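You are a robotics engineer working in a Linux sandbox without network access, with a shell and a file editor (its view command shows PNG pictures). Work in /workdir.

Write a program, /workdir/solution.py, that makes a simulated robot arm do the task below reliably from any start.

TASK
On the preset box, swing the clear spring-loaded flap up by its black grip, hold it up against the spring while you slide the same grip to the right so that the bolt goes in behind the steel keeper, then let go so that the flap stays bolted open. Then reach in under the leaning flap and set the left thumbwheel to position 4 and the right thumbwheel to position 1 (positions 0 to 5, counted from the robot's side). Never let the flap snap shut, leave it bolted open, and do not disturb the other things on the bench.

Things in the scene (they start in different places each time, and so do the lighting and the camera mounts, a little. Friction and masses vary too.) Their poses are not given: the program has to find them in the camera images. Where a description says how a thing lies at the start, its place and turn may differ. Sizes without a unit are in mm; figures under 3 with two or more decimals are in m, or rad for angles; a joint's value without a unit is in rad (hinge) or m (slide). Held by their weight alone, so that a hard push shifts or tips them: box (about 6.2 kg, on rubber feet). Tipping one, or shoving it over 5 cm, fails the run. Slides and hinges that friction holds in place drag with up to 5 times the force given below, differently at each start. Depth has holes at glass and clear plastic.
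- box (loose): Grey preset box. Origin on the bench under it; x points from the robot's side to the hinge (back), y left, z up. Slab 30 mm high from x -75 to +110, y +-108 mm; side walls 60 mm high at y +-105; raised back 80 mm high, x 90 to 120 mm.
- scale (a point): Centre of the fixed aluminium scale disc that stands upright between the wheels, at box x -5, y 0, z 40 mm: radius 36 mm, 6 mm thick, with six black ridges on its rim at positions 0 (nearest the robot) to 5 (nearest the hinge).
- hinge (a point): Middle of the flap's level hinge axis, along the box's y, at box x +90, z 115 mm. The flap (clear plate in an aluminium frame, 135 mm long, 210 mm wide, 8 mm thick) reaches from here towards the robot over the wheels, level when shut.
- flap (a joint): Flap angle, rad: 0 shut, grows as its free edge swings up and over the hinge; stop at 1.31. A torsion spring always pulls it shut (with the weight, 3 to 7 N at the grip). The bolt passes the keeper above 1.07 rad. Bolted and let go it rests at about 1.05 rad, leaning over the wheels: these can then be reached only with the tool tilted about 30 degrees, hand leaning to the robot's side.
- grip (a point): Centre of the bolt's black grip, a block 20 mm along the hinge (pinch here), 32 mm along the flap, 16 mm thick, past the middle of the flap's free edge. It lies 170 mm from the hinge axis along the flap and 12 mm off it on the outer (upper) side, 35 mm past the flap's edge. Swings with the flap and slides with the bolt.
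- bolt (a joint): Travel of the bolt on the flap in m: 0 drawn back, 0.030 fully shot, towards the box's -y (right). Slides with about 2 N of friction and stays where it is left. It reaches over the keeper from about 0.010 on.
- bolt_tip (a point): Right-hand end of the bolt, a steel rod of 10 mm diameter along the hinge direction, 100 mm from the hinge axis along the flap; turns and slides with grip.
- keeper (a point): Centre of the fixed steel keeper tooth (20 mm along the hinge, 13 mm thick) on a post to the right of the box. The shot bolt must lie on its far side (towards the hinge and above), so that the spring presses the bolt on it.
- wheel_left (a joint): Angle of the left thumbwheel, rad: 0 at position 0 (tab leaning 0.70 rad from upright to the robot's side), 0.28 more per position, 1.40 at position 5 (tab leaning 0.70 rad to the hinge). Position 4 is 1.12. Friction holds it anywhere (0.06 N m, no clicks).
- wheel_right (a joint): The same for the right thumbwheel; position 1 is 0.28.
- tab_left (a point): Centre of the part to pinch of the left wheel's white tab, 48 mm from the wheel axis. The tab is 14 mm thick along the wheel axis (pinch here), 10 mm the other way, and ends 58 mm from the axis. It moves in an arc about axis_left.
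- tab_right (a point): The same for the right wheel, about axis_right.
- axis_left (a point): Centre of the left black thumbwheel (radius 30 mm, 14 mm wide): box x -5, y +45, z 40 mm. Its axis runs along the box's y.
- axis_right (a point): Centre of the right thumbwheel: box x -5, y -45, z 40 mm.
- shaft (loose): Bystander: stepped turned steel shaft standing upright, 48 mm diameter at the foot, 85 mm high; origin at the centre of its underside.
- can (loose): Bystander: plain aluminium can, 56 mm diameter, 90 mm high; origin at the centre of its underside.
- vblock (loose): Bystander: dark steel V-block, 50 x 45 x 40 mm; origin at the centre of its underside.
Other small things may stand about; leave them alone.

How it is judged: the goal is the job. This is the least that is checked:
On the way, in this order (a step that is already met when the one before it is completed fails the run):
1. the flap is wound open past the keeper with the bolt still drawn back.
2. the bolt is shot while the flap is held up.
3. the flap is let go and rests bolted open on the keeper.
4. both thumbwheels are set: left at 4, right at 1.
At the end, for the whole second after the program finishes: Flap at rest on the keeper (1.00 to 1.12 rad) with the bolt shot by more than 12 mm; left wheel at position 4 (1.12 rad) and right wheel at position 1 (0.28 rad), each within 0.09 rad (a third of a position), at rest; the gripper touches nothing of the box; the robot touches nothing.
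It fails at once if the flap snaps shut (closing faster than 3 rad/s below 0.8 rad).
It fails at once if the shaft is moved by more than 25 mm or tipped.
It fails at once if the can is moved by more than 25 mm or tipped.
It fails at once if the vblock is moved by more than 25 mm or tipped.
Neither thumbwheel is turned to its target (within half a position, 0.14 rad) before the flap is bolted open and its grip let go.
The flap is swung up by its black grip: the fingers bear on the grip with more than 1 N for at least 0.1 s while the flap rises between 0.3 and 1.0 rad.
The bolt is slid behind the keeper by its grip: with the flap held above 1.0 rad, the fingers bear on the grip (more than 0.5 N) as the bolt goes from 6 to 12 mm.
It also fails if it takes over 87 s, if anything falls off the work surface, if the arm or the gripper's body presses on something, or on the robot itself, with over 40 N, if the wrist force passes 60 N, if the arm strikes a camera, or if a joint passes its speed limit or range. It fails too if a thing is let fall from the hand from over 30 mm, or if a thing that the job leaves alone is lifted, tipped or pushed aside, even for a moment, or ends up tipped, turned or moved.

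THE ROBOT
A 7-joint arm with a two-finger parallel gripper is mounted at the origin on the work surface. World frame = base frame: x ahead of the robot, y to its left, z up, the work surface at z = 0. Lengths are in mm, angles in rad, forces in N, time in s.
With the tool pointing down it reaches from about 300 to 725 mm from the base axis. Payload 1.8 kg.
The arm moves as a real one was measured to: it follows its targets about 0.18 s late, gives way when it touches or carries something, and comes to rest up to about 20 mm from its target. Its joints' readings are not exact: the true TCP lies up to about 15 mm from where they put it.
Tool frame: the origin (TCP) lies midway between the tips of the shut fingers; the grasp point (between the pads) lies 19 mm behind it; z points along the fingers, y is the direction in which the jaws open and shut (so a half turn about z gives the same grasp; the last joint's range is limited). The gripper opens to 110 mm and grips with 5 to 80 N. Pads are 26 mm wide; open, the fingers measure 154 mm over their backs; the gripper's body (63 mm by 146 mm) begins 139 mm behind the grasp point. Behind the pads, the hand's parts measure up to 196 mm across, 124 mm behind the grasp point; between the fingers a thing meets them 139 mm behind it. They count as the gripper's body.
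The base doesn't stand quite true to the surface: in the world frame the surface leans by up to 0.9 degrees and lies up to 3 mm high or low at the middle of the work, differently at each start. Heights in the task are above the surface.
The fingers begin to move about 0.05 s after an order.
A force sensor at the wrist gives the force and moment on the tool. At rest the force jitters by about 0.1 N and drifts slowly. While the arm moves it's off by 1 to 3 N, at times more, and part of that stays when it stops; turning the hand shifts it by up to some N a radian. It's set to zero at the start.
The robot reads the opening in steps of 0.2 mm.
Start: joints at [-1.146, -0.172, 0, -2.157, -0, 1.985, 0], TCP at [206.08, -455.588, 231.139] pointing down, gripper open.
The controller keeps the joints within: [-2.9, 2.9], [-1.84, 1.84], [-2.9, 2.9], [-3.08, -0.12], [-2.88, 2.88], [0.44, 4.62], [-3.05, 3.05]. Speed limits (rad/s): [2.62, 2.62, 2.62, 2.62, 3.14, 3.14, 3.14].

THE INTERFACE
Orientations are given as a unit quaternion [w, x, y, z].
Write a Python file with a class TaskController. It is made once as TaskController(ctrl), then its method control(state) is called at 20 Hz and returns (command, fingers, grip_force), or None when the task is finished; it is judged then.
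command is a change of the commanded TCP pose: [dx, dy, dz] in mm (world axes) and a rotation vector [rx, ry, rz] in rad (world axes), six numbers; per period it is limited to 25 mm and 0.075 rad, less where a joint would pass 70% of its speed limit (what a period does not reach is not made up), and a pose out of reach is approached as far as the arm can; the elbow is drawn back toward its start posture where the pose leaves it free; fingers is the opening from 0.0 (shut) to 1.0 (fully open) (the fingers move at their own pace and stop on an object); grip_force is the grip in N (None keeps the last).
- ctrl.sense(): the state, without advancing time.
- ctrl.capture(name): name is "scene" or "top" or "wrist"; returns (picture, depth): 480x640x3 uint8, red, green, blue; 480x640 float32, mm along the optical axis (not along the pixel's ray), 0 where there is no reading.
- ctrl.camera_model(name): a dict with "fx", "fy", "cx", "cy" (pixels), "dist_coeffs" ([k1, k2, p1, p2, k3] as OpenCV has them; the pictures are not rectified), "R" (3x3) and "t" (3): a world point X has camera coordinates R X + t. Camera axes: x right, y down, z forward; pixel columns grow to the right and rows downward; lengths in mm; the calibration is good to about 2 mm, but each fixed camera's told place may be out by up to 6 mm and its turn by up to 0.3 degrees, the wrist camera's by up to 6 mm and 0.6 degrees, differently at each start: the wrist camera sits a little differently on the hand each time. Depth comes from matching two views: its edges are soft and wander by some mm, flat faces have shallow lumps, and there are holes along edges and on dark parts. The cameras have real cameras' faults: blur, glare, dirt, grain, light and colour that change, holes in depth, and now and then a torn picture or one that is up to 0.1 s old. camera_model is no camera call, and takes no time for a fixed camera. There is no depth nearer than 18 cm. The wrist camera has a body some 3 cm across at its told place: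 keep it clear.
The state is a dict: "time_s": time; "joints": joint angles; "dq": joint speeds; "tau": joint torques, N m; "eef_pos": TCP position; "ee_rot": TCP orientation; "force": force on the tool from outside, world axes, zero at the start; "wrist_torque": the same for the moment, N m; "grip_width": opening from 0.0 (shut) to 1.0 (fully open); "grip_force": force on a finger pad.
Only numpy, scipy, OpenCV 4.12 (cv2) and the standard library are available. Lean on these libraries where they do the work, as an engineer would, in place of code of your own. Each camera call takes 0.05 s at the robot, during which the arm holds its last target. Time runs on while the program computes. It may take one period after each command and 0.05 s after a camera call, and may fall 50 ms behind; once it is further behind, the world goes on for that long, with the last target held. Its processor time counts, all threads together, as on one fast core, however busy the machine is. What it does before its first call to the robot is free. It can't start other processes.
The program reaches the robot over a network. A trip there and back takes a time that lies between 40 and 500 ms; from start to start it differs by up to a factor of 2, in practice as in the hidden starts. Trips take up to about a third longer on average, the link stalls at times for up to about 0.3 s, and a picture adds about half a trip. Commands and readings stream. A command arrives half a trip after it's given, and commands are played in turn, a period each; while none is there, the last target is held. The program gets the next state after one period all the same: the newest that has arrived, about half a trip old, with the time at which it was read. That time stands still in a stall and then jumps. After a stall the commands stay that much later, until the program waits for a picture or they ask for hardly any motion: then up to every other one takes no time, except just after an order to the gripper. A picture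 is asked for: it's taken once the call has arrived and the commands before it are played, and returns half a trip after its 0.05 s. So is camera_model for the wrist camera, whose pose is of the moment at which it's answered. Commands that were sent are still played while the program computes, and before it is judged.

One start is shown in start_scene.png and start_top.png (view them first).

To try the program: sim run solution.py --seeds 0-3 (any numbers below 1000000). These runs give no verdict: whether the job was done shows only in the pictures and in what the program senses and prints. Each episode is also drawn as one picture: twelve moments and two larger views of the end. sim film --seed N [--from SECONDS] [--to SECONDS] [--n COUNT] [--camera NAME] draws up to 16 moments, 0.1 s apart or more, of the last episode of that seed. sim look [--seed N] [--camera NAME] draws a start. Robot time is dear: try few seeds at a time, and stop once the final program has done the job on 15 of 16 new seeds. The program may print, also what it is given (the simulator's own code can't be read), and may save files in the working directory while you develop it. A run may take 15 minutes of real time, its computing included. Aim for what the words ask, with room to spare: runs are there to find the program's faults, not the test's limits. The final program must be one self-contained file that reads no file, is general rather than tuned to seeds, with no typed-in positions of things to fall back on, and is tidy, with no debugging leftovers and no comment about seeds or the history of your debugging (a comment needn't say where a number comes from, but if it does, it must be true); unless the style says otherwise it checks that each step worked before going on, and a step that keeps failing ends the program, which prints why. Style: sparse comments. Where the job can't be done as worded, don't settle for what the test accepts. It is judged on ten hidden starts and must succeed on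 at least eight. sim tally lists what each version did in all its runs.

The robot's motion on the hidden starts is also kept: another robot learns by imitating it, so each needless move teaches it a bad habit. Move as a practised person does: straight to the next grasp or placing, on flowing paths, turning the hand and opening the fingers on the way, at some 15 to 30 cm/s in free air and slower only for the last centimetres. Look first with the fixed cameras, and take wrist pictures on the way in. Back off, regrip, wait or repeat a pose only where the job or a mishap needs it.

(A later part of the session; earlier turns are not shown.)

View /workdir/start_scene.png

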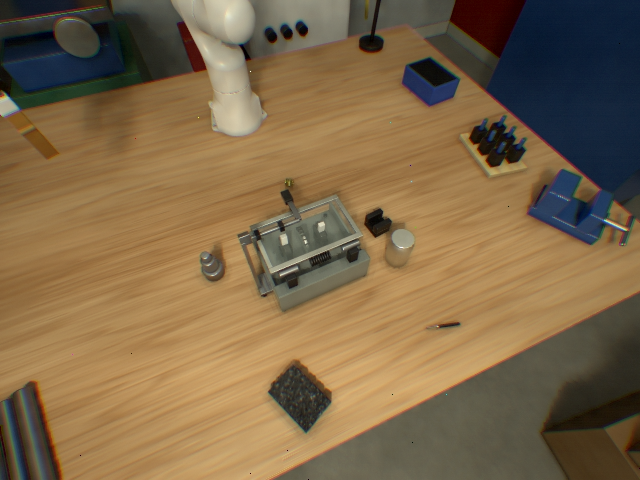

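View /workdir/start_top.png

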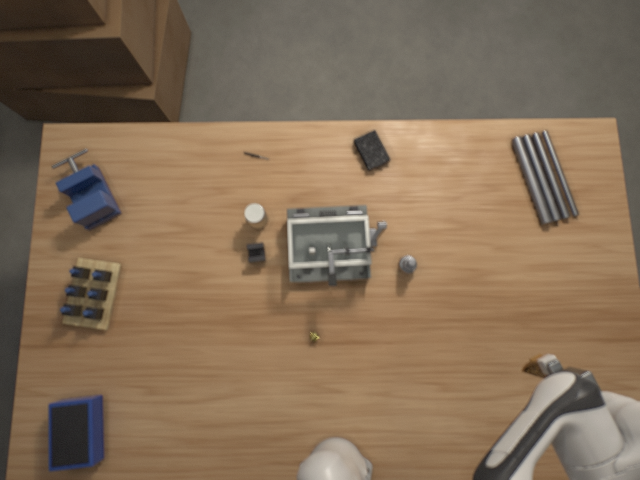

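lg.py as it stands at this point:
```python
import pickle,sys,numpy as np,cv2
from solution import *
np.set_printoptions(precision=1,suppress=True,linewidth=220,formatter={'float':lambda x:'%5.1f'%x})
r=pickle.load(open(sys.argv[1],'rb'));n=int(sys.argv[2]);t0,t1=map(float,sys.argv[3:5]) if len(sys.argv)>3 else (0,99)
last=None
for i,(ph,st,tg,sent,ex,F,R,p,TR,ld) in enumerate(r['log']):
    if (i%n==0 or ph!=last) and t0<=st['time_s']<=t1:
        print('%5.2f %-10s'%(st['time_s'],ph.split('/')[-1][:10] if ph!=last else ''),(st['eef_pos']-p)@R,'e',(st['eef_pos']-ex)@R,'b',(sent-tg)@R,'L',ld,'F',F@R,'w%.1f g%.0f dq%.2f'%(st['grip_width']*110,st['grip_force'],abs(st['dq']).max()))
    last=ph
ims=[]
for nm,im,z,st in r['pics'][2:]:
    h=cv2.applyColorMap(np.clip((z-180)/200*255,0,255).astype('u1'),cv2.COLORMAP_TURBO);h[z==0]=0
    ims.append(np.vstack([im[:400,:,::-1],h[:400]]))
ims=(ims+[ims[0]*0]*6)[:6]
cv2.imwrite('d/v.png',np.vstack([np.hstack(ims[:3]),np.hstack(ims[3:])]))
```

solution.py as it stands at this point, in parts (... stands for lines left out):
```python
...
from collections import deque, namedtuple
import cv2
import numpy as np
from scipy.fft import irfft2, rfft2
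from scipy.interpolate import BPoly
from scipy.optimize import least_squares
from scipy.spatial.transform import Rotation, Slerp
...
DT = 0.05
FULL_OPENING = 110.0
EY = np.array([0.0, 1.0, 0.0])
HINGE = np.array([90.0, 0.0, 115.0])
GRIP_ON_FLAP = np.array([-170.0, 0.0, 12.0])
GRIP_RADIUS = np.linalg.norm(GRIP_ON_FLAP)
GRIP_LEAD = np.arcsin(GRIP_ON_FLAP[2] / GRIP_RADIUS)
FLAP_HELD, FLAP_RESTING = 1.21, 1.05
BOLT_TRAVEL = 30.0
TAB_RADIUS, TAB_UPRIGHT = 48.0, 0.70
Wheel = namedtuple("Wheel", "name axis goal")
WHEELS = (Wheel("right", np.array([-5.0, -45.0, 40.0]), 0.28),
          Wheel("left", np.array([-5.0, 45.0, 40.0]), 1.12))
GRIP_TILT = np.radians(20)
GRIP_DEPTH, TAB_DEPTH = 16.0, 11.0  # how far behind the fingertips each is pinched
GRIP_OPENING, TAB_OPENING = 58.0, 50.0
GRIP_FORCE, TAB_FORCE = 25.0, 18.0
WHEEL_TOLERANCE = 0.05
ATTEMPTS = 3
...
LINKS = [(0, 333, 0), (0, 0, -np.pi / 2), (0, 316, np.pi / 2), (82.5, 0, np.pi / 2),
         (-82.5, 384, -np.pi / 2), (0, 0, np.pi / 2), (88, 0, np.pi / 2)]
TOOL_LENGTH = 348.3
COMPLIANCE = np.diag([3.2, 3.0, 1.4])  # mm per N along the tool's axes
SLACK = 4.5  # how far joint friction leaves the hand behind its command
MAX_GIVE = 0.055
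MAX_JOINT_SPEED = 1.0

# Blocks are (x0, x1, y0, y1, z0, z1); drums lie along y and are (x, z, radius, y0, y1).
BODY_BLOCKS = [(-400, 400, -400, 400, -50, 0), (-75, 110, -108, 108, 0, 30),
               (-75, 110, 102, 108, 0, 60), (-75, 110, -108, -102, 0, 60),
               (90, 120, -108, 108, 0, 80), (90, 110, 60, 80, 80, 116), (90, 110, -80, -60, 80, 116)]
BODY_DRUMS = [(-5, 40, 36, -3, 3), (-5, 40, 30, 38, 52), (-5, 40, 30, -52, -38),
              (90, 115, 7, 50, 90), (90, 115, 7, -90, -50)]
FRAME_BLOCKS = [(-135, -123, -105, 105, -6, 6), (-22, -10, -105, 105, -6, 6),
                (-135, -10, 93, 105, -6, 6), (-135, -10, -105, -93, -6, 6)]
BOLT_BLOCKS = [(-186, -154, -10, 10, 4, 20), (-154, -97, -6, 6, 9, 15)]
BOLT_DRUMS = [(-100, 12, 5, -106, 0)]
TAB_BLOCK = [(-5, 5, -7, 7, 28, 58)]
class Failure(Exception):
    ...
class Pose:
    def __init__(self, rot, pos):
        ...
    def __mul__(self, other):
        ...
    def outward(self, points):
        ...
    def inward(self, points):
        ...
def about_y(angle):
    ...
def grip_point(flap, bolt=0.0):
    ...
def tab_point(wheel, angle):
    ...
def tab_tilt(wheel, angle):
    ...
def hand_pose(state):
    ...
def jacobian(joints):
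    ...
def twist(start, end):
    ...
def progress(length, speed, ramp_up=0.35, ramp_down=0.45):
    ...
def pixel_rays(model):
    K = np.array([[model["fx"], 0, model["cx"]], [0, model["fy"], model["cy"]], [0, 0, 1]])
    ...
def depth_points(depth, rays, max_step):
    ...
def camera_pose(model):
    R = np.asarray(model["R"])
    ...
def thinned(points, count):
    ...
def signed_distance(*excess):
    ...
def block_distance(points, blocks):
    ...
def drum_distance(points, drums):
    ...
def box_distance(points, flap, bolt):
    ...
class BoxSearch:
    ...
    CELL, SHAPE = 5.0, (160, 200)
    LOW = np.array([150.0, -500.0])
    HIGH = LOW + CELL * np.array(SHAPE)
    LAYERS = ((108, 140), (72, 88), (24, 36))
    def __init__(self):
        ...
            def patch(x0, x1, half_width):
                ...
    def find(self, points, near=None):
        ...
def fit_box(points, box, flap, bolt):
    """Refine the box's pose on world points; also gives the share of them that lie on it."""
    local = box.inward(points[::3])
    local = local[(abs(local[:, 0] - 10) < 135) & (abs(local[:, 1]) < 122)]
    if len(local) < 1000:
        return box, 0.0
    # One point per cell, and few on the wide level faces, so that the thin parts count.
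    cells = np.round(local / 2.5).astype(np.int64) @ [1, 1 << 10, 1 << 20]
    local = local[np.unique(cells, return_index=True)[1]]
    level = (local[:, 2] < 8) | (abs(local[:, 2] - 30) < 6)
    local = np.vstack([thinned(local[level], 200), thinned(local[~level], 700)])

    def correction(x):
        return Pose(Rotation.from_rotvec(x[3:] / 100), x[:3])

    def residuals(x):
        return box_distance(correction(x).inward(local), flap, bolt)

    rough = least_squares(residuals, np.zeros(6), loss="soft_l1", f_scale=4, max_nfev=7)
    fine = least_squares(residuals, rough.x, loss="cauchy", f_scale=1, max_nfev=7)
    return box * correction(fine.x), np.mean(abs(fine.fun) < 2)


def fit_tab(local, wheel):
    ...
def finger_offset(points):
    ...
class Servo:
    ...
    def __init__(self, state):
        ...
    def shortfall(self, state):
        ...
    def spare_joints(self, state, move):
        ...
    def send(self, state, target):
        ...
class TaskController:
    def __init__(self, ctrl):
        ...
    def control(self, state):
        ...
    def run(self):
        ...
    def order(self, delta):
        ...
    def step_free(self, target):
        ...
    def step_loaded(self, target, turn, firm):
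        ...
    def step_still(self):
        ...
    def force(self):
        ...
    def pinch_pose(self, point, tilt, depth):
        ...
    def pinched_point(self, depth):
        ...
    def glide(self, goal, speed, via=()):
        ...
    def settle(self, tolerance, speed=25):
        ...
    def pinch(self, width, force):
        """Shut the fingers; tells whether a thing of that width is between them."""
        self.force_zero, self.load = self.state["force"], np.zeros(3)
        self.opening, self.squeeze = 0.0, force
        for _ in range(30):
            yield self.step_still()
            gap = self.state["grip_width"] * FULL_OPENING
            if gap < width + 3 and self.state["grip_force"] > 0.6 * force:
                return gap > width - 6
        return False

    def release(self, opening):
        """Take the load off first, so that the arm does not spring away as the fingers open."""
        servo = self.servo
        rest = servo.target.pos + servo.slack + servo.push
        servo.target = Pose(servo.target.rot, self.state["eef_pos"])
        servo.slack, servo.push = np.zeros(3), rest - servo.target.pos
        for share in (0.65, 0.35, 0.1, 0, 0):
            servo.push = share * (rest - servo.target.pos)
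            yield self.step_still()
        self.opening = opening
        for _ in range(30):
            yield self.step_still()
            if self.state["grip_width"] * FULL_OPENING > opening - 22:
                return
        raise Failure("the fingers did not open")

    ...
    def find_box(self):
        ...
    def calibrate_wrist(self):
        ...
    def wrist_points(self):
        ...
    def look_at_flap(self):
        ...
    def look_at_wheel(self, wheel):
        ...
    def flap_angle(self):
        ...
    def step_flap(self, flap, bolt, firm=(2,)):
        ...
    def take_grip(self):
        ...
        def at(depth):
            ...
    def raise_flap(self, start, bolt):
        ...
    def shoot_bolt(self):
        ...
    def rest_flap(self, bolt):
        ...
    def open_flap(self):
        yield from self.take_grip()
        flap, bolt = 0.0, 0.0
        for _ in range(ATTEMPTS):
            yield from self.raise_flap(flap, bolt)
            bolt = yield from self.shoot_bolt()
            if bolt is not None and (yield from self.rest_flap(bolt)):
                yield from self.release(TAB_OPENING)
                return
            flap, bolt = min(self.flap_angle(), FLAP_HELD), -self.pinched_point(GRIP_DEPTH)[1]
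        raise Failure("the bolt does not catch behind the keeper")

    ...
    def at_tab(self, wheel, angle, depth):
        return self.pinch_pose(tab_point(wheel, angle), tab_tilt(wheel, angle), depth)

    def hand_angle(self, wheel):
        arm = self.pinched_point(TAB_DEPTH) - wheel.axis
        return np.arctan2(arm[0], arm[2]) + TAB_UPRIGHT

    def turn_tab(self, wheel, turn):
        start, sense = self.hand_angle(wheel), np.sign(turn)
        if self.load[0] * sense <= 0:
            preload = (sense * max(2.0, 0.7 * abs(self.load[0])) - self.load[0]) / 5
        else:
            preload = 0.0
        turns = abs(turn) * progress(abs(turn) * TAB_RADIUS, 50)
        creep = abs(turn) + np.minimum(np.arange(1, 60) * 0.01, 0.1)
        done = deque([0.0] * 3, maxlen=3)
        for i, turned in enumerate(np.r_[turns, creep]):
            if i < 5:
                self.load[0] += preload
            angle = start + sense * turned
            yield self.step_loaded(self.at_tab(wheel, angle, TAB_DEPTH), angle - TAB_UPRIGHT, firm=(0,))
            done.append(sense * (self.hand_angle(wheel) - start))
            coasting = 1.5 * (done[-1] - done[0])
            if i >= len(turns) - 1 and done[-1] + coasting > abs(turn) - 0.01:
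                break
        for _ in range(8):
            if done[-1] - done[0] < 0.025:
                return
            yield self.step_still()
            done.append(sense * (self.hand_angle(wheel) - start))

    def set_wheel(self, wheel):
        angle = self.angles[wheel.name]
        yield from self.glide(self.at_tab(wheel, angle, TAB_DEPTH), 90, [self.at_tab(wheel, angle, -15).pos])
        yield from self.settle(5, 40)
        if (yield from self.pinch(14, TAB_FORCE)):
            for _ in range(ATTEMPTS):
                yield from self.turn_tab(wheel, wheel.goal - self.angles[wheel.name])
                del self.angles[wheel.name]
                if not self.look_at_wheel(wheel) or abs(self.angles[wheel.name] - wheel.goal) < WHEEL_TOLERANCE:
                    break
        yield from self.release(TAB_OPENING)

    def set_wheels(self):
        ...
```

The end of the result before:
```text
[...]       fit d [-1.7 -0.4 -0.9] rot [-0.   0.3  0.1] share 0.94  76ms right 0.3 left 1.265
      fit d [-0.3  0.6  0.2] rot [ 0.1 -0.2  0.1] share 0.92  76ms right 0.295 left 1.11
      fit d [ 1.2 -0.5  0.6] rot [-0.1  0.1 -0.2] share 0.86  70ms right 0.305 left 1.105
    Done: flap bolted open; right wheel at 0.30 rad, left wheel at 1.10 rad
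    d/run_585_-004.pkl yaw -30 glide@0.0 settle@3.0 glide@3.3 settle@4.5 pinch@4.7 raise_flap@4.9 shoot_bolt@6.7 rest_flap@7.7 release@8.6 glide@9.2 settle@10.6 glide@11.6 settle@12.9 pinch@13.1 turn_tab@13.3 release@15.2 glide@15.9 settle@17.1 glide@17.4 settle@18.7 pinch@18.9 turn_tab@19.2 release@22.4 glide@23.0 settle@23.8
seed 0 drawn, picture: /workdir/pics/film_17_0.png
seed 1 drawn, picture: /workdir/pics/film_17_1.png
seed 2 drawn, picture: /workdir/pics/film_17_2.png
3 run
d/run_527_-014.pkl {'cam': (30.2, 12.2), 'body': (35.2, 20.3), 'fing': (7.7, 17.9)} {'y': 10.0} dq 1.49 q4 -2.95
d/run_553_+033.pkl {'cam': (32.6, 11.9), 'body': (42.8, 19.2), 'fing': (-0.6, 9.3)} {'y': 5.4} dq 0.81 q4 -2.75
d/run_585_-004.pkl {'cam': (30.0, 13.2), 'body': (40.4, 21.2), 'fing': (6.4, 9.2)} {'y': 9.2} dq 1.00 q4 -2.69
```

```bash
cd /workdir; python3 lg.py d/run_553_+033.pkl 3 6.2 10; python3 lg.py d/run_527_-014.pkl 2 17.3 22.5;  python3 lg.py d/run_585_-004.pkl 2 18.8 22.6
```

```text
 6.32            [ 24.7  -6.1 257.2] e [ -4.9  -6.1   0.4] b [ 28.7  -2.2  15.8] L [ -0.8   0.5   6.1] F [ -9.3  -1.6  -1.4] w17.9 g25 dq0.41
 6.42 shoot_bolt [ 35.6  -6.4 261.7] e [ -3.2  -6.4   1.3] b [ 27.2  -7.7  15.4] L [ -0.8  -0.1   6.2] F [ -8.6  -1.3   0.5] w17.9 g25 dq0.32
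 6.47            [ 39.9  -6.5 263.3] e [ -2.0  -6.5   1.7] b [ 26.9  -9.6  15.4] L [ -0.9  -0.7   6.2] F [ -9.0  -1.4   0.1] w17.9 g25 dq0.25
 6.62            [ 46.6  -7.0 265.5] e [  0.8  -7.0   2.5] b [ 24.5 -15.6  14.9] L [ -1.1  -2.5   6.0] F [ -9.2   2.3   1.2] w17.9 g25 dq0.12
 6.77            [ 46.3  -8.2 265.3] e [ -0.2  -1.7   2.1] b [ 23.9 -13.6  15.0] L [ -1.3  -1.8   6.0] F [ -8.5   4.7   0.6] w18.2 g25 dq0.09
 6.92            [ 45.9 -15.0 265.1] e [ -0.7  -1.4   1.9] b [ 23.9 -12.9  15.0] L [ -1.3  -1.6   6.0] F [ -8.6   5.2  -0.1] w18.2 g25 dq0.10
 7.07            [ 45.6 -23.3 264.9] e [ -1.1  -1.0   1.6] b [ 24.0 -12.9  15.3] L [ -1.5  -1.6   6.1] F [ -8.2   4.0   0.3] w18.2 g25 dq0.10
 7.22            [ 45.5 -30.8 264.8] e [ -1.2   0.1   1.5] b [ 24.2 -12.9  15.5] L [ -1.5  -1.6   6.1] F [ -8.1   4.4   0.1] w18.2 g25 dq0.10
 7.26 rest_flap  [ 45.5 -32.6 264.7] e [ -1.2   0.5   1.5] b [ 24.3 -12.6  15.5] L [ -1.6  -1.5   6.2] F [ -8.6   3.9   0.3] w18.2 g25 dq0.09
 7.37            [ 45.8 -35.8 264.8] e [ -0.9  -0.5   1.5] b [ 20.5 -10.1  14.9] L [ -1.7  -1.3   6.2] F [ -8.9   4.0   0.9] w18.2 g25 dq0.05
 7.52            [ 45.7 -36.0 264.7] e [ -1.0   0.2   1.5] b [ 19.4  -6.9  15.2] L [ -2.0  -0.9   6.2] F [ -8.4   4.9   0.9] w18.2 g25 dq0.01
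 7.67            [ 44.5 -36.1 264.2] e [  3.4   0.2   2.8] b [ 17.4  -4.9  15.3] L [ -2.5  -0.4   5.8] F [ -8.4   5.3   2.3] w18.2 g25 dq0.03
 7.82            [ 39.4 -35.8 262.5] e [  6.2   0.5   4.0] b [ 14.2  -3.6  15.0] L [ -3.0   0.0   5.1] F [ -7.3   4.8   2.4] w18.2 g25 dq0.14
 7.97            [ 29.9 -35.5 259.0] e [  4.9   0.9   3.9] b [ 12.0  -2.9  14.5] L [ -3.2   0.2   4.6] F [ -5.1   3.4   0.4] w18.2 g25 dq0.21
 8.12            [ 21.9 -35.2 255.4] e [  5.0   1.2   4.2] b [ 10.0  -2.1  13.8] L [ -3.3   0.5   4.2] F [ -4.4   3.3   0.2] w18.2 g25 dq0.24
 8.27            [ 19.3 -35.0 254.1] e [ 10.1   1.3   7.3] b [  6.3  -1.6  12.1] L [ -3.4   0.7   3.1] F [  0.4   2.9   0.4] w18.2 g25 dq0.18
 8.32 release    [ 19.2 -35.0 254.1] e [ 12.6   1.4   8.8] b [-10.3  -3.2  -1.0] L [ -3.4   0.7   3.1] F [  1.1   2.9   1.5] w18.2 g25 dq0.18
 8.42            [ 19.0 -34.9 254.0] e [ 17.4   1.4  11.9] b [  3.6  -3.5   5.8] L [ -3.4   0.7   3.1] F [  4.0   2.8   2.7] w17.9 g25 dq0.17
 8.56            [ 19.4 -34.7 254.2] e [ 12.6   1.0   8.6] b [  6.1  -3.6   7.1] L [ -3.4   0.7   3.1] F [  2.9   1.0   1.0] w17.9 g25 dq0.01
 8.72            [ 19.9 -34.7 254.5] e [  2.8   0.4   1.9] b [  6.1  -3.6   7.1] L [ -3.4   0.7   3.1] F [ -0.5   0.2  -0.2] w22.9 g0 dq0.01
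 8.77 glide      [ 20.1 -34.9 254.9] e [  2.1   0.2   1.6] b [  5.5  -3.6   6.8] L [ -3.4   0.7   3.1] F [ -0.4  -0.3   0.2] w37.3 g0 dq0.02
 8.87            [ 20.7 -35.3 256.0] e [  1.8  -0.3   2.1] b [  1.3  -3.5   6.8] L [ -3.4   0.7   3.1] F [ -0.6   0.1   0.5] w48.5 g0 dq0.02
 9.03            [ 21.0 -35.6 256.6] e [  1.9  -0.7   2.5] b [  0.2  -3.4   5.7] L [ -3.4   0.7   3.1] F [ -0.3   0.2   0.0] w50.0 g0 dq0.01
 9.17            [ 18.7 -38.4 256.5] e [  4.5  -3.5   1.8] b [ -0.2  -2.9   3.2] L [ -3.4   0.7   3.1] F [  0.7   0.3   0.4] w50.0 g0 dq0.10
 9.32            [  2.8 -43.4 253.8] e [  7.3  -8.2  -0.8] b [  1.3  -2.0   1.1] L [ -3.4   0.7   3.1] F [  1.0   0.0   0.4] w50.0 g0 dq0.42
 9.47            [-21.8 -47.1 244.5] e [  6.4 -10.9  -0.1] b [  2.4  -1.0   1.0] L [ -3.4   0.7   3.1] F [ -1.1   0.5   1.3] w50.0 g0 dq0.69
 9.62            [-38.4 -47.6 222.5] e [  2.9  -9.6   0.5] b [  2.9   0.0   1.0] L [ -3.4   0.7   3.1] F [ -2.3   0.3   1.4] w50.0 g0 dq0.63
 9.77            [-42.9 -44.7 193.5] e [  0.3  -4.7  -1.1] b [  3.2   0.6   1.1] L [ -3.4   0.7   3.1] F [ -1.0  -0.2   1.0] w50.0 g0 dq0.67
 9.93            [-37.9 -39.8 165.5] e [  0.8   2.2  -1.5] b [  3.4   0.5   1.3] L [ -3.4   0.7   3.1] F [ -1.0   0.5  -0.3] w50.0 g0 dq0.79
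17.32            [-29.9  40.4 119.6] e [ -1.0  -3.8  -0.9] b [  7.1   1.2  -1.2] L [-11.4  -0.1  -3.5] F [ -0.2   0.3   0.9] w50.0 g0 dq0.19
17.42            [-28.4  39.2 116.7] e [ -0.4  -5.1  -0.4] b [  7.3   1.9  -1.0] L [-11.4  -0.1  -3.5] F [ -0.5   0.3   0.4] w50.0 g0 dq0.43
17.52            [-26.1  37.3 110.7] e [  0.0  -7.2   0.0] b [  7.5   2.9  -1.0] L [-11.4  -0.1  -3.5] F [ -0.3   1.0   0.1] w50.0 g0 dq0.71
17.61            [-23.5  35.8 103.1] e [ -0.2  -8.9   0.2] b [  7.7   4.0  -1.0] L [-11.4  -0.1  -3.5] F [ -0.3   1.0   0.3] w50.0 g0 dq0.94
17.72            [-19.9  34.9  93.1] e [ -0.0  -9.9  -1.8] b [  7.8   5.2  -0.8] L [-11.4  -0.1  -3.5] F [ -1.4   0.5   0.3] w50.0 g0 dq1.13
17.81            [-16.7  35.2  85.3] e [ -0.3  -9.8  -2.4] b [  7.8   6.4  -0.4] L [-11.4  -0.1  -3.5] F [  0.0  -0.1   0.2] w50.0 g0 dq1.09
17.91 settle     [-13.6  36.5  79.0] e [  0.0  -8.5  -3.3] b [  7.8   7.6   0.2] L [-11.4  -0.1  -3.5] F [  0.1   0.6  -0.3] w50.0 g0 dq0.78
18.01            [-11.2  38.8  75.9] e [  0.7  -6.2  -3.2] b [  7.7   8.5   0.7] L [-11.4  -0.1  -3.5] F [ -0.2   0.3  -0.0] w50.0 g0 dq0.38
18.11 pinch      [ -9.6  41.6  75.5] e [  1.5  -3.4  -2.3] b [  7.5   8.8   0.9] L [  0.0   0.0   0.0] F [  0.0   0.0   0.0] w50.0 g0 dq0.12
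18.21            [ -8.7  44.6  76.5] e [  2.2  -0.4  -0.9] b [  7.5   8.8   0.9] L [  0.0   0.0   0.0] F [ -0.5  -0.1   0.2] w50.0 g0 dq0.04
18.32            [ -8.1  46.1  77.2] e [  2.7   1.1  -0.0] b [  7.5   8.8   0.9] L [  0.0   0.0   0.0] F [  0.1   0.0   0.5] w24.1 g0 dq0.01
18.36 turn_tab   [ -7.9  45.3  77.2] e [  2.8   0.3   0.0] b [  9.6   7.7   2.9] L [  0.2  -0.4   0.2] F [ -2.3  -9.4   5.9] w11.7 g19 dq0.10
18.38            [ -7.7  44.1  77.2] e [  3.0  -0.9  -0.0] b [ 10.0   7.7   3.4] L [  0.3  -0.4   0.3] F [ -5.8   1.1   3.6] w11.7 g18 dq0.06
18.52            [ -7.7  44.6  77.2] e [  3.0  -0.4  -0.0] b [ 10.9   7.6   5.0] L [  0.4  -0.4   0.7] F [ -4.1  -2.0   5.8] w11.7 g18 dq0.00
18.62            [ -7.7  44.6  77.2] e [  1.8  -0.4  -0.2] b [ 10.8   7.6   6.4] L [  0.1  -0.4   1.1] F [ -5.2  -2.1   5.5] w11.7 g18 dq0.01
18.72            [ -7.6  44.6  77.3] e [  0.3  -0.4  -0.5] b [ 10.9   7.6   7.2] L [ -0.1  -0.4   1.3] F [ -6.3  -1.7   4.7] w11.7 g18 dq0.00
18.81            [ -7.5  44.5  77.4] e [ -1.9  -0.5  -0.8] b [ 12.0   7.6   7.5] L [  0.2  -0.4   1.5] F [ -7.6  -0.9   4.3] w11.7 g18 dq0.01
18.92            [ -7.0  44.5  77.5] e [ -5.3  -0.5  -1.0] b [ 13.7   7.6   7.3] L [  0.7  -0.4   1.5] F [ -7.8  -0.8   3.3] w11.7 g18 dq0.06
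19.01            [ -5.9  44.4  77.7] e [ -8.7  -0.6  -0.7] b [ 15.8   7.6   6.9] L [  1.6  -0.4   1.5] F [ -8.9  -1.4   3.5] w11.7 g18 dq0.11
19.11            [ -2.1  44.2  78.0] e [ -9.8  -0.8   0.1] b [ 17.8   7.6   6.3] L [  2.5  -0.4   1.5] F [-10.4  -1.3   6.4] w11.7 g18 dq0.49
19.22            [  4.6  43.9  77.9] e [ -7.9  -1.1   1.0] b [ 19.2   7.6   5.9] L [  3.3  -0.4   1.5] F [-10.6  -0.3   8.4] w11.7 g18 dq0.91
19.31            [ 11.8  43.5  76.8] e [ -5.0  -1.5   1.2] b [ 19.8   7.6   5.7] L [  3.6  -0.4   1.5] F [ -9.6  -0.6   7.6] w11.9 g18 dq1.22
19.42            [ 20.3  43.2  74.2] e [  0.2  -1.8  -0.2] b [ 19.8   7.6   5.7] L [  3.5  -0.4   1.5] F [ -8.0  -0.1   6.4] w11.7 g18 dq1.28
19.51            [ 25.6  43.0  71.8] e [  3.8  -2.0  -1.8] b [ 19.8   7.6   5.7] L [  3.5  -0.4   1.5] F [ -7.1  -0.8   5.4] w11.7 g18 dq0.95
19.61            [ 28.8  43.0  70.1] e [  6.3  -2.0  -3.2] b [ 19.8   7.6   5.7] L [  3.5  -0.4   1.5] F [ -7.1  -0.7   4.2] w11.7 g18 dq0.47
19.72            [ 29.9  43.0  69.3] e [  7.2  -2.0  -3.9] b [ 19.8   7.6   5.7] L [  3.5  -0.4   1.5] F [ -7.7  -1.8   5.3] w11.7 g18 dq0.13
20.10            [ 32.8  44.9  72.0] e [  7.6  -2.0  -4.0] b [ 10.3   6.8   5.2] L [ -0.8  -0.5   1.5] F [ -7.5  -2.8   4.8] w11.7 g18 dq0.02
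20.20            [ 32.8  44.8  71.7] e [  7.6  -2.1  -4.3] b [  4.6   6.5   7.4] L [ -3.3  -0.5   1.6] F [ -6.7  -3.1   8.3] w11.7 g18 dq0.31
20.29            [ 33.8  44.6  71.2] e [  6.4  -1.4  -1.5] b [  1.3   6.5   8.5] L [ -3.8  -0.5   1.6] F [ -5.1  -0.8   3.8] w11.7 g18 dq0.12
20.40            [ 31.6  44.8  73.2] e [  2.6  -0.5   3.2] b [  1.5   6.5   8.1] L [ -2.5  -0.5   1.2] F [  1.8  -0.5  -7.1] w11.7 g18 dq1.15
20.49            [ 27.2  45.0  75.8] e [ -1.0  -0.1   5.8] b [  2.3   6.5   7.3] L [ -1.6  -0.5   0.9] F [  2.1  -2.0  -7.5] w11.7 g18 dq1.15
20.60            [ 23.8  45.1  77.5] e [ -3.0   0.0   6.6] b [  2.3   6.5   7.3] L [ -1.6  -0.5   0.9] F [  4.0  -1.4  -8.2] w11.7 g18 dq0.46
20.69            [ 22.5  44.8  76.8] e [ -2.3  -0.0   6.0] b [  2.3   6.8   8.7] L [ -0.3  -0.5   0.7] F [  4.3  -0.4  -8.7] w11.7 g18 dq0.05
21.02            [ 22.5  44.8  76.8] e [ -2.3  -0.0   6.0] b [  6.1   6.8   7.3] L [  1.6  -0.5   0.3] F [  4.2  -0.1  -8.8] w11.7 g18 dq0.00
21.12            [ 21.6  44.9  77.3] e [ -3.2   0.1   6.4] b [  9.2   6.8   5.2] L [  2.9  -0.5  -0.2] F [  4.2  -0.6  -9.4] w11.7 g18 dq0.44
21.23            [ 21.0  44.7  77.1] e [ -1.4  -0.2   4.1] b [  9.1   6.8   4.0] L [  2.5  -0.5  -0.4] F [ -0.9  -0.6   0.8] w11.7 g18 dq0.26
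21.33            [ 23.2  44.6  75.8] e [  0.8  -0.3   2.5] b [  9.1   6.8   4.0] L [  2.3  -0.5  -0.3] F [ -4.9  -0.7   5.9] w11.7 g18 dq0.83
21.43            [ 26.2  44.6  74.3] e [  2.7  -0.4   1.5] b [  8.9   6.8   4.0] L [  2.2  -0.5  -0.3] F [ -5.6  -0.8   6.3] w11.7 g18 dq0.62
21.53            [ 27.9  44.5  73.4] e [  3.5  -0.4   1.1] b [  8.9   6.8   4.0] L [  2.2  -0.5  -0.3] F [ -6.0  -1.0   6.6] w11.7 g18 dq0.25
21.57 release    [ 28.4  44.9  74.3] e [  3.5  -0.4   1.1] b [  5.4   7.8   3.6] L [  2.2  -0.5  -0.3] F [ -5.9  -1.8   6.6] w11.7 g18 dq0.14
21.81            [ 28.8  44.9  74.1] e [  3.8  -0.4   0.9] b [  5.4   8.2   4.2] L [  2.2  -0.5  -0.3] F [ -5.8  -1.7   6.7] w11.7 g18 dq0.01
21.92            [ 28.8  44.9  74.1] e [  3.7  -0.4   1.0] b [  5.3   8.8   4.9] L [  2.2  -0.5  -0.3] F [ -5.9  -1.7   6.8] w11.7 g18 dq0.00
22.02            [ 28.9  44.9  74.1] e [  2.1  -0.2   0.6] b [  5.3   8.8   4.9] L [  2.2  -0.5  -0.3] F [ -5.9  -1.7   6.4] w11.7 g18 dq0.00
22.11            [ 28.9  45.0  74.2] e [  0.7   0.0   0.2] b [  5.3   8.8   4.9] L [  2.2  -0.5  -0.3] F [ -5.2  -2.0   4.6] w11.7 g18 dq0.02
22.15            [ 29.0  45.0  74.3] e [  0.4   0.1   0.2] b [  5.3   8.8   4.9] L [  2.2  -0.5  -0.3] F [ -0.4  -0.0  -0.2] w16.4 g0 dq0.01
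22.15            [ 29.0  45.0  74.3] e [  0.4   0.1   0.2] b [  5.3   8.8   4.9] L [  2.2  -0.5  -0.3] F [ -0.4  -0.0  -0.2] w16.4 g0 dq0.01
22.37 glide      [ 31.4  48.0  76.9] e [  2.7   3.1   2.8] b [  4.9   8.3   4.5] L [  2.2  -0.5  -0.3] F [ -0.1   0.8   0.6] w49.5 g0 dq0.02
22.42            [ 31.6  48.3  77.1] e [  2.9   3.5   3.0] b [  3.8   7.9   4.9] L [  2.2  -0.5  -0.3] F [ -0.1   0.2   0.5] w49.8 g0 dq0.01
18.86 pinch      [ -5.9  41.1  75.4] e [ -0.2  -3.9  -3.9] b [  7.0   7.5   1.0] L [  0.0   0.0   0.0] F [  0.0   0.0   0.0] w50.0 g0 dq0.08
18.96            [ -5.1  43.2  75.2] e [  0.2  -1.8  -3.3] b [  7.0   7.5   1.0] L [  0.0   0.0   0.0] F [ -0.2   0.1   0.2] w50.0 g0 dq0.07
18.97            [ -5.0  43.3  75.3] e [  0.1  -1.7  -3.1] b [  7.0   7.5   1.0] L [  0.0   0.0   0.0] F [ -0.3   0.1   0.1] w49.5 g0 dq0.07
19.16 turn_tab   [ -4.3  45.6  76.7] e [  0.8   0.6  -1.6] b [  8.5   7.5   1.7] L [  0.3   0.0   0.0] F [ -2.3  -0.7   0.6] w11.7 g18 dq0.03
19.25            [ -4.3  45.6  76.7] e [  0.8   0.6  -1.6] b [ 10.3   7.5   2.6] L [  0.8   0.0   0.0] F [ -1.4  -0.7   0.8] w11.7 g18 dq0.01
19.35            [ -4.3  45.7  76.7] e [  0.8   0.7  -1.6] b [ 11.7   7.5   4.0] L [  1.0   0.0   0.0] F [ -1.1  -0.9   0.8] w11.7 g18 dq0.04
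19.45            [ -4.3  45.6  76.7] e [  0.1   0.6  -1.6] b [ 10.8   7.5   4.4] L [  0.6   0.0   0.0] F [ -1.1  -0.6   1.0] w11.7 g18 dq0.04
19.55            [ -4.2  45.6  76.7] e [ -1.1   0.6  -1.7] b [ 11.0   7.5   4.5] L [  0.7   0.0   0.0] F [ -2.7  -0.7   0.7] w11.7 g18 dq0.04
19.66            [ -4.1  45.6  76.7] e [ -4.0   0.6  -1.8] b [ 12.2   7.5   4.2] L [  1.3   0.0   0.0] F [ -4.4  -0.6   0.5] w11.7 g18 dq0.04
19.76            [ -3.8  45.5  76.8] e [ -7.9   0.5  -1.5] b [ 14.0   7.5   3.8] L [  2.2   0.0   0.0] F [ -5.4  -0.8   0.7] w11.7 g18 dq0.04
19.85            [ -2.9  45.5  76.9] e [-11.7   0.5  -0.9] b [ 16.5   7.5   3.3] L [  3.5   0.0   0.0] F [ -6.5  -1.3   0.9] w11.7 g18 dq0.05
19.96            [ -0.3  45.5  76.9] e [-13.7   0.5   0.3] b [ 19.5   7.5   3.0] L [  5.0   0.0   0.0] F [ -7.7  -0.9   1.6] w11.7 g18 dq0.07
20.06            [  3.4  45.4  76.8] e [-13.8   0.4   1.3] b [ 22.5   7.5   2.7] L [  6.4  -0.0   0.0] F [ -9.1  -1.6   3.8] w11.7 g18 dq0.09
20.16            [  7.5  45.3  76.4] e [-12.0   0.3   1.8] b [ 24.9   7.5   2.2] L [  7.7  -0.0   0.0] F [ -8.9  -1.5   4.0] w11.7 g18 dq0.10
20.25            [ 11.6  45.2  75.7] e [ -8.9   0.2   1.5] b [ 26.1   7.5   1.7] L [  8.5  -0.0   0.0] F [ -8.4  -1.3   3.6] w11.7 g18 dq0.11
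20.36            [ 16.2  45.1  74.5] e [ -5.0   0.1   0.6] b [ 26.3   7.5   1.4] L [  8.7  -0.0   0.0] F [ -8.5  -1.7   3.4] w11.7 g18 dq0.10
20.45            [ 19.7  45.0  73.3] e [ -2.4   0.0  -0.2] b [ 26.3   7.5   1.4] L [  8.7  -0.0   0.0] F [ -8.7  -1.5   3.7] w11.7 g18 dq0.10
20.54            [ 22.6  45.0  72.0] e [ -0.3   0.0  -1.1] b [ 26.3   7.5   1.4] L [  8.7  -0.0   0.0] F [ -8.5  -1.4   2.8] w11.7 g18 dq0.09
20.66            [ 25.7  45.0  70.5] e [  2.4  -0.0  -2.4] b [ 26.3   7.5   1.4] L [  8.7  -0.0   0.0] F [ -8.4  -1.2   3.4] w11.7 g18 dq0.07
20.76            [ 28.8  45.3  70.6] e [  3.9  -0.0  -3.3] b [ 16.4   7.4  -0.2] L [  4.8  -0.0  -0.0] F [ -8.2  -1.6   2.7] w11.7 g18 dq0.06
21.22            [ 29.8  45.3  70.0] e [  4.9  -0.1  -3.8] b [  7.1   7.4   2.6] L [ -0.1  -0.0  -0.1] F [ -8.4  -1.4   2.9] w11.7 g18 dq0.01
21.30            [ 29.7  45.3  69.9] e [  4.8  -0.0  -4.0] b [ -0.1   7.4   4.8] L [ -2.9  -0.0  -0.1] F [ -7.4  -2.0   5.0] w11.7 g18 dq0.04
21.42            [ 29.6  45.6  69.9] e [  1.8   0.5  -0.8] b [  2.9   7.1   5.2] L [ -0.2  -0.1  -0.1] F [ -4.0  -3.1   3.3] w11.7 g18 dq0.06
21.51            [ 29.4  45.7  69.9] e [  1.6   0.7  -0.4] b [  2.6   6.6   5.6] L [  0.2  -0.3  -0.1] F [ -1.6  -3.7   2.6] w11.7 g18 dq0.05
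21.61            [ 29.5  45.7  70.0] e [  3.1   0.7  -1.2] b [  0.2   6.1   5.9] L [ -1.0  -0.4  -0.1] F [ -2.0  -3.5   2.1] w11.7 g18 dq0.03
21.72            [ 29.4  45.7  70.0] e [  4.8   0.7  -2.2] b [ -2.5   5.7   6.4] L [ -1.8  -0.6  -0.1] F [ -0.6  -3.2   1.5] w11.7 g18 dq0.03
21.81            [ 29.3  45.7  70.0] e [  5.6   0.7  -2.6] b [ -4.7   5.5   6.8] L [ -2.5  -0.6  -0.1] F [  0.3  -2.7   0.6] w11.7 g18 dq0.03
21.92            [ 28.7  45.7  70.4] e [  5.4   0.7  -2.5] b [ -6.2   5.3   6.8] L [ -3.1  -0.7  -0.1] F [  2.2  -2.6  -0.2] w11.7 g18 dq0.03
22.02            [ 27.5  45.8  71.1] e [  5.0   0.8  -2.3] b [ -7.5   5.1   6.7] L [ -3.7  -0.8  -0.1] F [  2.8  -2.8  -0.4] w11.7 g18 dq0.05
22.12            [ 26.0  45.8  71.9] e [  4.4   0.8  -1.8] b [ -8.2   5.0   6.6] L [ -3.9  -0.8  -0.1] F [  2.9  -2.5  -0.4] w11.7 g18 dq0.05
22.22            [ 24.4  45.8  72.7] e [  3.6   0.8  -1.4] b [ -8.2   5.0   6.6] L [ -3.9  -0.8  -0.1] F [  3.6  -2.0  -0.8] w11.7 g18 dq0.05
22.32            [ 23.1  45.9  73.3] e [  3.2   0.9  -1.2] b [ -8.2   5.0   6.6] L [ -3.9  -0.8  -0.1] F [  3.6  -2.0  -1.3] w11.7 g18 dq0.03
22.36 release    [ 23.3  45.3  73.2] e [  3.3   0.9  -1.3] b [ -5.6   5.3   6.7] L [ -3.9  -0.8  -0.1] F [  3.9  -1.9  -1.3] w11.7 g18 dq0.02
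22.60            [ 22.9  45.3  73.4] e [  3.0   0.9  -1.1] b [ -0.9   6.3   5.9] L [ -3.9  -0.8  -0.1] F [  3.9  -1.9  -1.7] w11.7 g18 dq0.01
```

```bash
cd /workdir; python3 - <<'E'
s=open('solution.py').read()
def rep(a,b):
    global s
    assert s.count(a)==1,(s.count(a),a);s=s.replace(a,b)
rep("(-75, 110, 102, 108, 0, 60), (-75, 110, -108, -102, 0, 60)","(-75, 110, 102, 140, 0, 60), (-75, 110, -140, -102, 0, 60)")
rep("BODY_BLOCKS =","# The side walls are thickened outward, so that a fit cannot mistake their inner face for the outer.\nBODY_BLOCKS =")
rep("""    local = local[(abs(local[:, 0] - 10) < 135) & (abs(local[:, 1]) < 122)]
""","""    half_width = np.where(local[:, 2] > 20, 120, 90)
    local = local[(abs(local[:, 0] - 10) < 135) & (abs(local[:, 1]) < half_width)]
""")
a=s.index("    def release(self");b=s.index("    # Seeing")
s=s[:a]+'''    def relax(self):
        """Take the load off the held part, so that it stops and the arm does not spring away when it lets go."""
        servo = self.servo
        wound_up = servo.target.pos + servo.slack + servo.push - self.state["eef_pos"]
        servo.target = Pose(servo.target.rot, self.state["eef_pos"])
        servo.slack, self.load = np.zeros((2, 3))
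        for share in (0.55, 0.25, 0, 0):
            servo.push = share * wound_up
            yield self.step_still()

    def release(self, opening):
        self.opening = opening
        for _ in range(30):
            yield self.step_still()
            if self.state["grip_width"] * FULL_OPENING > opening - 24:
                return
        raise Failure("the fingers did not open")

'''+s[b:]
rep("""                yield from self.release(TAB_OPENING)
                return
""","""                yield from self.relax()
                yield from self.release(GRIP_OPENING)
                return
""")
a=s.index("    def turn_tab(self");b=s.index("    def set_wheel(self")
s=s[:a]+'''    def turn_tab(self, wheel, turn):
        """Turn the pinched wheel, creeping up on the end and easing off as it is about to be reached."""
        start, sense, turn = self.hand_angle(wheel), np.sign(turn), abs(turn)
        led, done = 0.0, deque([0.0] * 4, maxlen=4)
        for i in range(140):
            if i < 4:
                self.load[0] += sense * min(2 * turn, 0.7)
            rate = min(0.2 * (i + 1), np.clip(2.5 * (turn - led - 0.05), 0.2, 0.9))
            led = min(led + rate * DT / max(self.servo.joint_speed / 0.7, 1), turn + 0.06)
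            angle = start + sense * led
            yield self.step_loaded(self.at_tab(wheel, angle, TAB_DEPTH), angle - TAB_UPRIGHT, firm=(0,))
            done.append(sense * (self.hand_angle(wheel) - start))
            if done[-1] + 1.2 * (done[-1] - done[0]) > turn:
                break
        yield from self.relax()

'''+s[b:]
rep("""        angle = self.angles[wheel.name]
        yield from self.glide(""","""        angle = self.angles[wheel.name]
        self.opening = TAB_OPENING
        yield from self.glide(""")
rep("self.force_zero, self.load = self.state[\"force\"], np.zeros(3)","self.force_zero = self.state[\"force\"]")
open('solution.py','w').write(s)
E
cat > tf.py <<'E'
import pickle,sys,numpy as np,time
from solution import *
np.set_printoptions(precision=2,suppress=True,linewidth=200)
rng=np.random.default_rng(0)
for f in sys.argv[1:]:
    r=pickle.load(open(f,'rb'));M=Pose(Rotation.from_matrix(r['mount'][0]),r['mount'][1]);T=np.array([l[1]['time_s'] for l in r['log']])
    for k,(n,im,z,st) in enumerate(r['pics'][2:]):
        p=M.outward(depth_points(z,r['lens'],9));p=p[~((p[:,2]<4)&(abs(p[:,0])<17)&(abs(p[:,1])>st['grip_width']*55-1))];P=hand_pose(st).outward(p)
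        l=r['log'][min(np.searchsorted(T,st['time_s'])+1,len(T)-1)];B=Pose(Rotation.from_matrix(l[6]),l[7]);a=(1.05,30) if k else (0,0)
        B,sh=fit_box(P,B,*a);o=[];tb=[]
        for j in range(8):
            s=1 if k else .5
            b,s2=fit_box(P,B*Pose(Rotation.from_rotvec(rng.uniform(-.02,.02,3)),s*rng.uniform(-10,10,3)),*a);o.append([*B.inward(b.pos),s2]);L=b.inward(P);L=L[L[:,2]>55]
            tb.append([fit_tab(L,w) or np.nan for w in WHEELS])
        o=np.array(o);L=B.inward(P);cnt=[int(((abs(L[:,1]-w.axis[1])<5.5)&(abs(np.hypot(L[:,0]+5,L[:,2]-40)-48.5)<13.5)&(L[:,2]>55)).sum()) for w in WHEELS]
        print(f[6:],k,'%.2f'%sh,abs(o[:,:3]).max(0),'%.2f'%o[:,3].min(),np.min(tb,0),np.max(tb,0),cnt)
E
OMP_NUM_THREADS=1 python3 tf.py d/run*
```

```text
527_-014.pkl 0 0.90 [0.42 0.28 0.13] 0.89 [nan nan] [nan nan] [0, 1]
527_-014.pkl 1 0.86 [0.24 0.15 0.27] 0.87 [0.77 0.46] [0.77 0.46] [216, 277]
527_-014.pkl 2 0.89 [0.29 0.11 0.3 ] 0.89 [0.29  nan] [0.3 nan] [160, 0]
527_-014.pkl 3 0.88 [0.17 0.22 0.15] 0.89 [0.28  nan] [0.29  nan] [162, 1]
527_-014.pkl 4 0.85 [0.28 0.38 0.32] 0.86 [0.28 0.45] [0.29 0.47] [338, 253]
527_-014.pkl 5 0.93 [0.26 0.32 0.26] 0.94 [0.28 1.24] [0.29 1.25] [572, 121]
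527_-014.pkl 6 0.96 [0.31 0.21 0.39] 0.95 [0.29 1.03] [0.3  1.03] [667, 108]
527_-014.pkl 7 0.94 [0.14 0.17 0.42] 0.90 [0.28 1.15] [0.29 1.16] [732, 117]
527_-014.pkl 8 0.87 [0.34 0.1  0.25] 0.86 [0.29 1.16] [0.29 1.16] [326, 497]
553_+033.pkl 0 0.91 [0.39 0.37 0.12] 0.89 [nan nan] [nan nan] [0, 1]
553_+033.pkl 1 0.89 [0.22 0.18 0.18] 0.87 [0.73 0.17] [0.74 0.18] [421, 67]
553_+033.pkl 2 0.89 [0.46 0.19 0.23] 0.90 [0.29  nan] [0.29  nan] [186, 0]
553_+033.pkl 3 0.86 [0.29 0.28 0.33] 0.86 [0.28 0.17] [0.29 0.18] [381, 456]
553_+033.pkl 4 0.94 [0.25 0.23 0.62] 0.94 [0.28 1.14] [0.29 1.14] [837, 218]
553_+033.pkl 5 0.88 [0.65 0.33 0.35] 0.87 [0.28 1.14] [0.29 1.14] [324, 549]
585_-004.pkl 0 0.90 [0.67 0.4  0.11] 0.88 [nan nan] [nan nan] [0, 0]
585_-004.pkl 1 0.87 [0.4  0.22 0.22] 0.87 [0.82 0.57] [0.83 0.58] [421, 235]
585_-004.pkl 2 0.89 [0.3  0.25 0.78] 0.85 [0.3  0.54] [0.31 0.6 ] [214, 118]
585_-004.pkl 3 0.87 [0.2  0.19 0.27] 0.86 [0.3  0.57] [0.31 0.58] [354, 276]
585_-004.pkl 4 0.93 [0.55 0.41 0.36] 0.93 [0.29 1.25] [0.3  1.26] [842, 224]
585_-004.pkl 5 0.92 [0.22 0.44 0.47] 0.92 [0.29 1.1 ] [0.3 1.1] [742, 223]
585_-004.pkl 6 0.86 [0.09 0.12 0.21] 0.81 [0.29 1.1 ] [0.3 1.1] [329, 527]
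```

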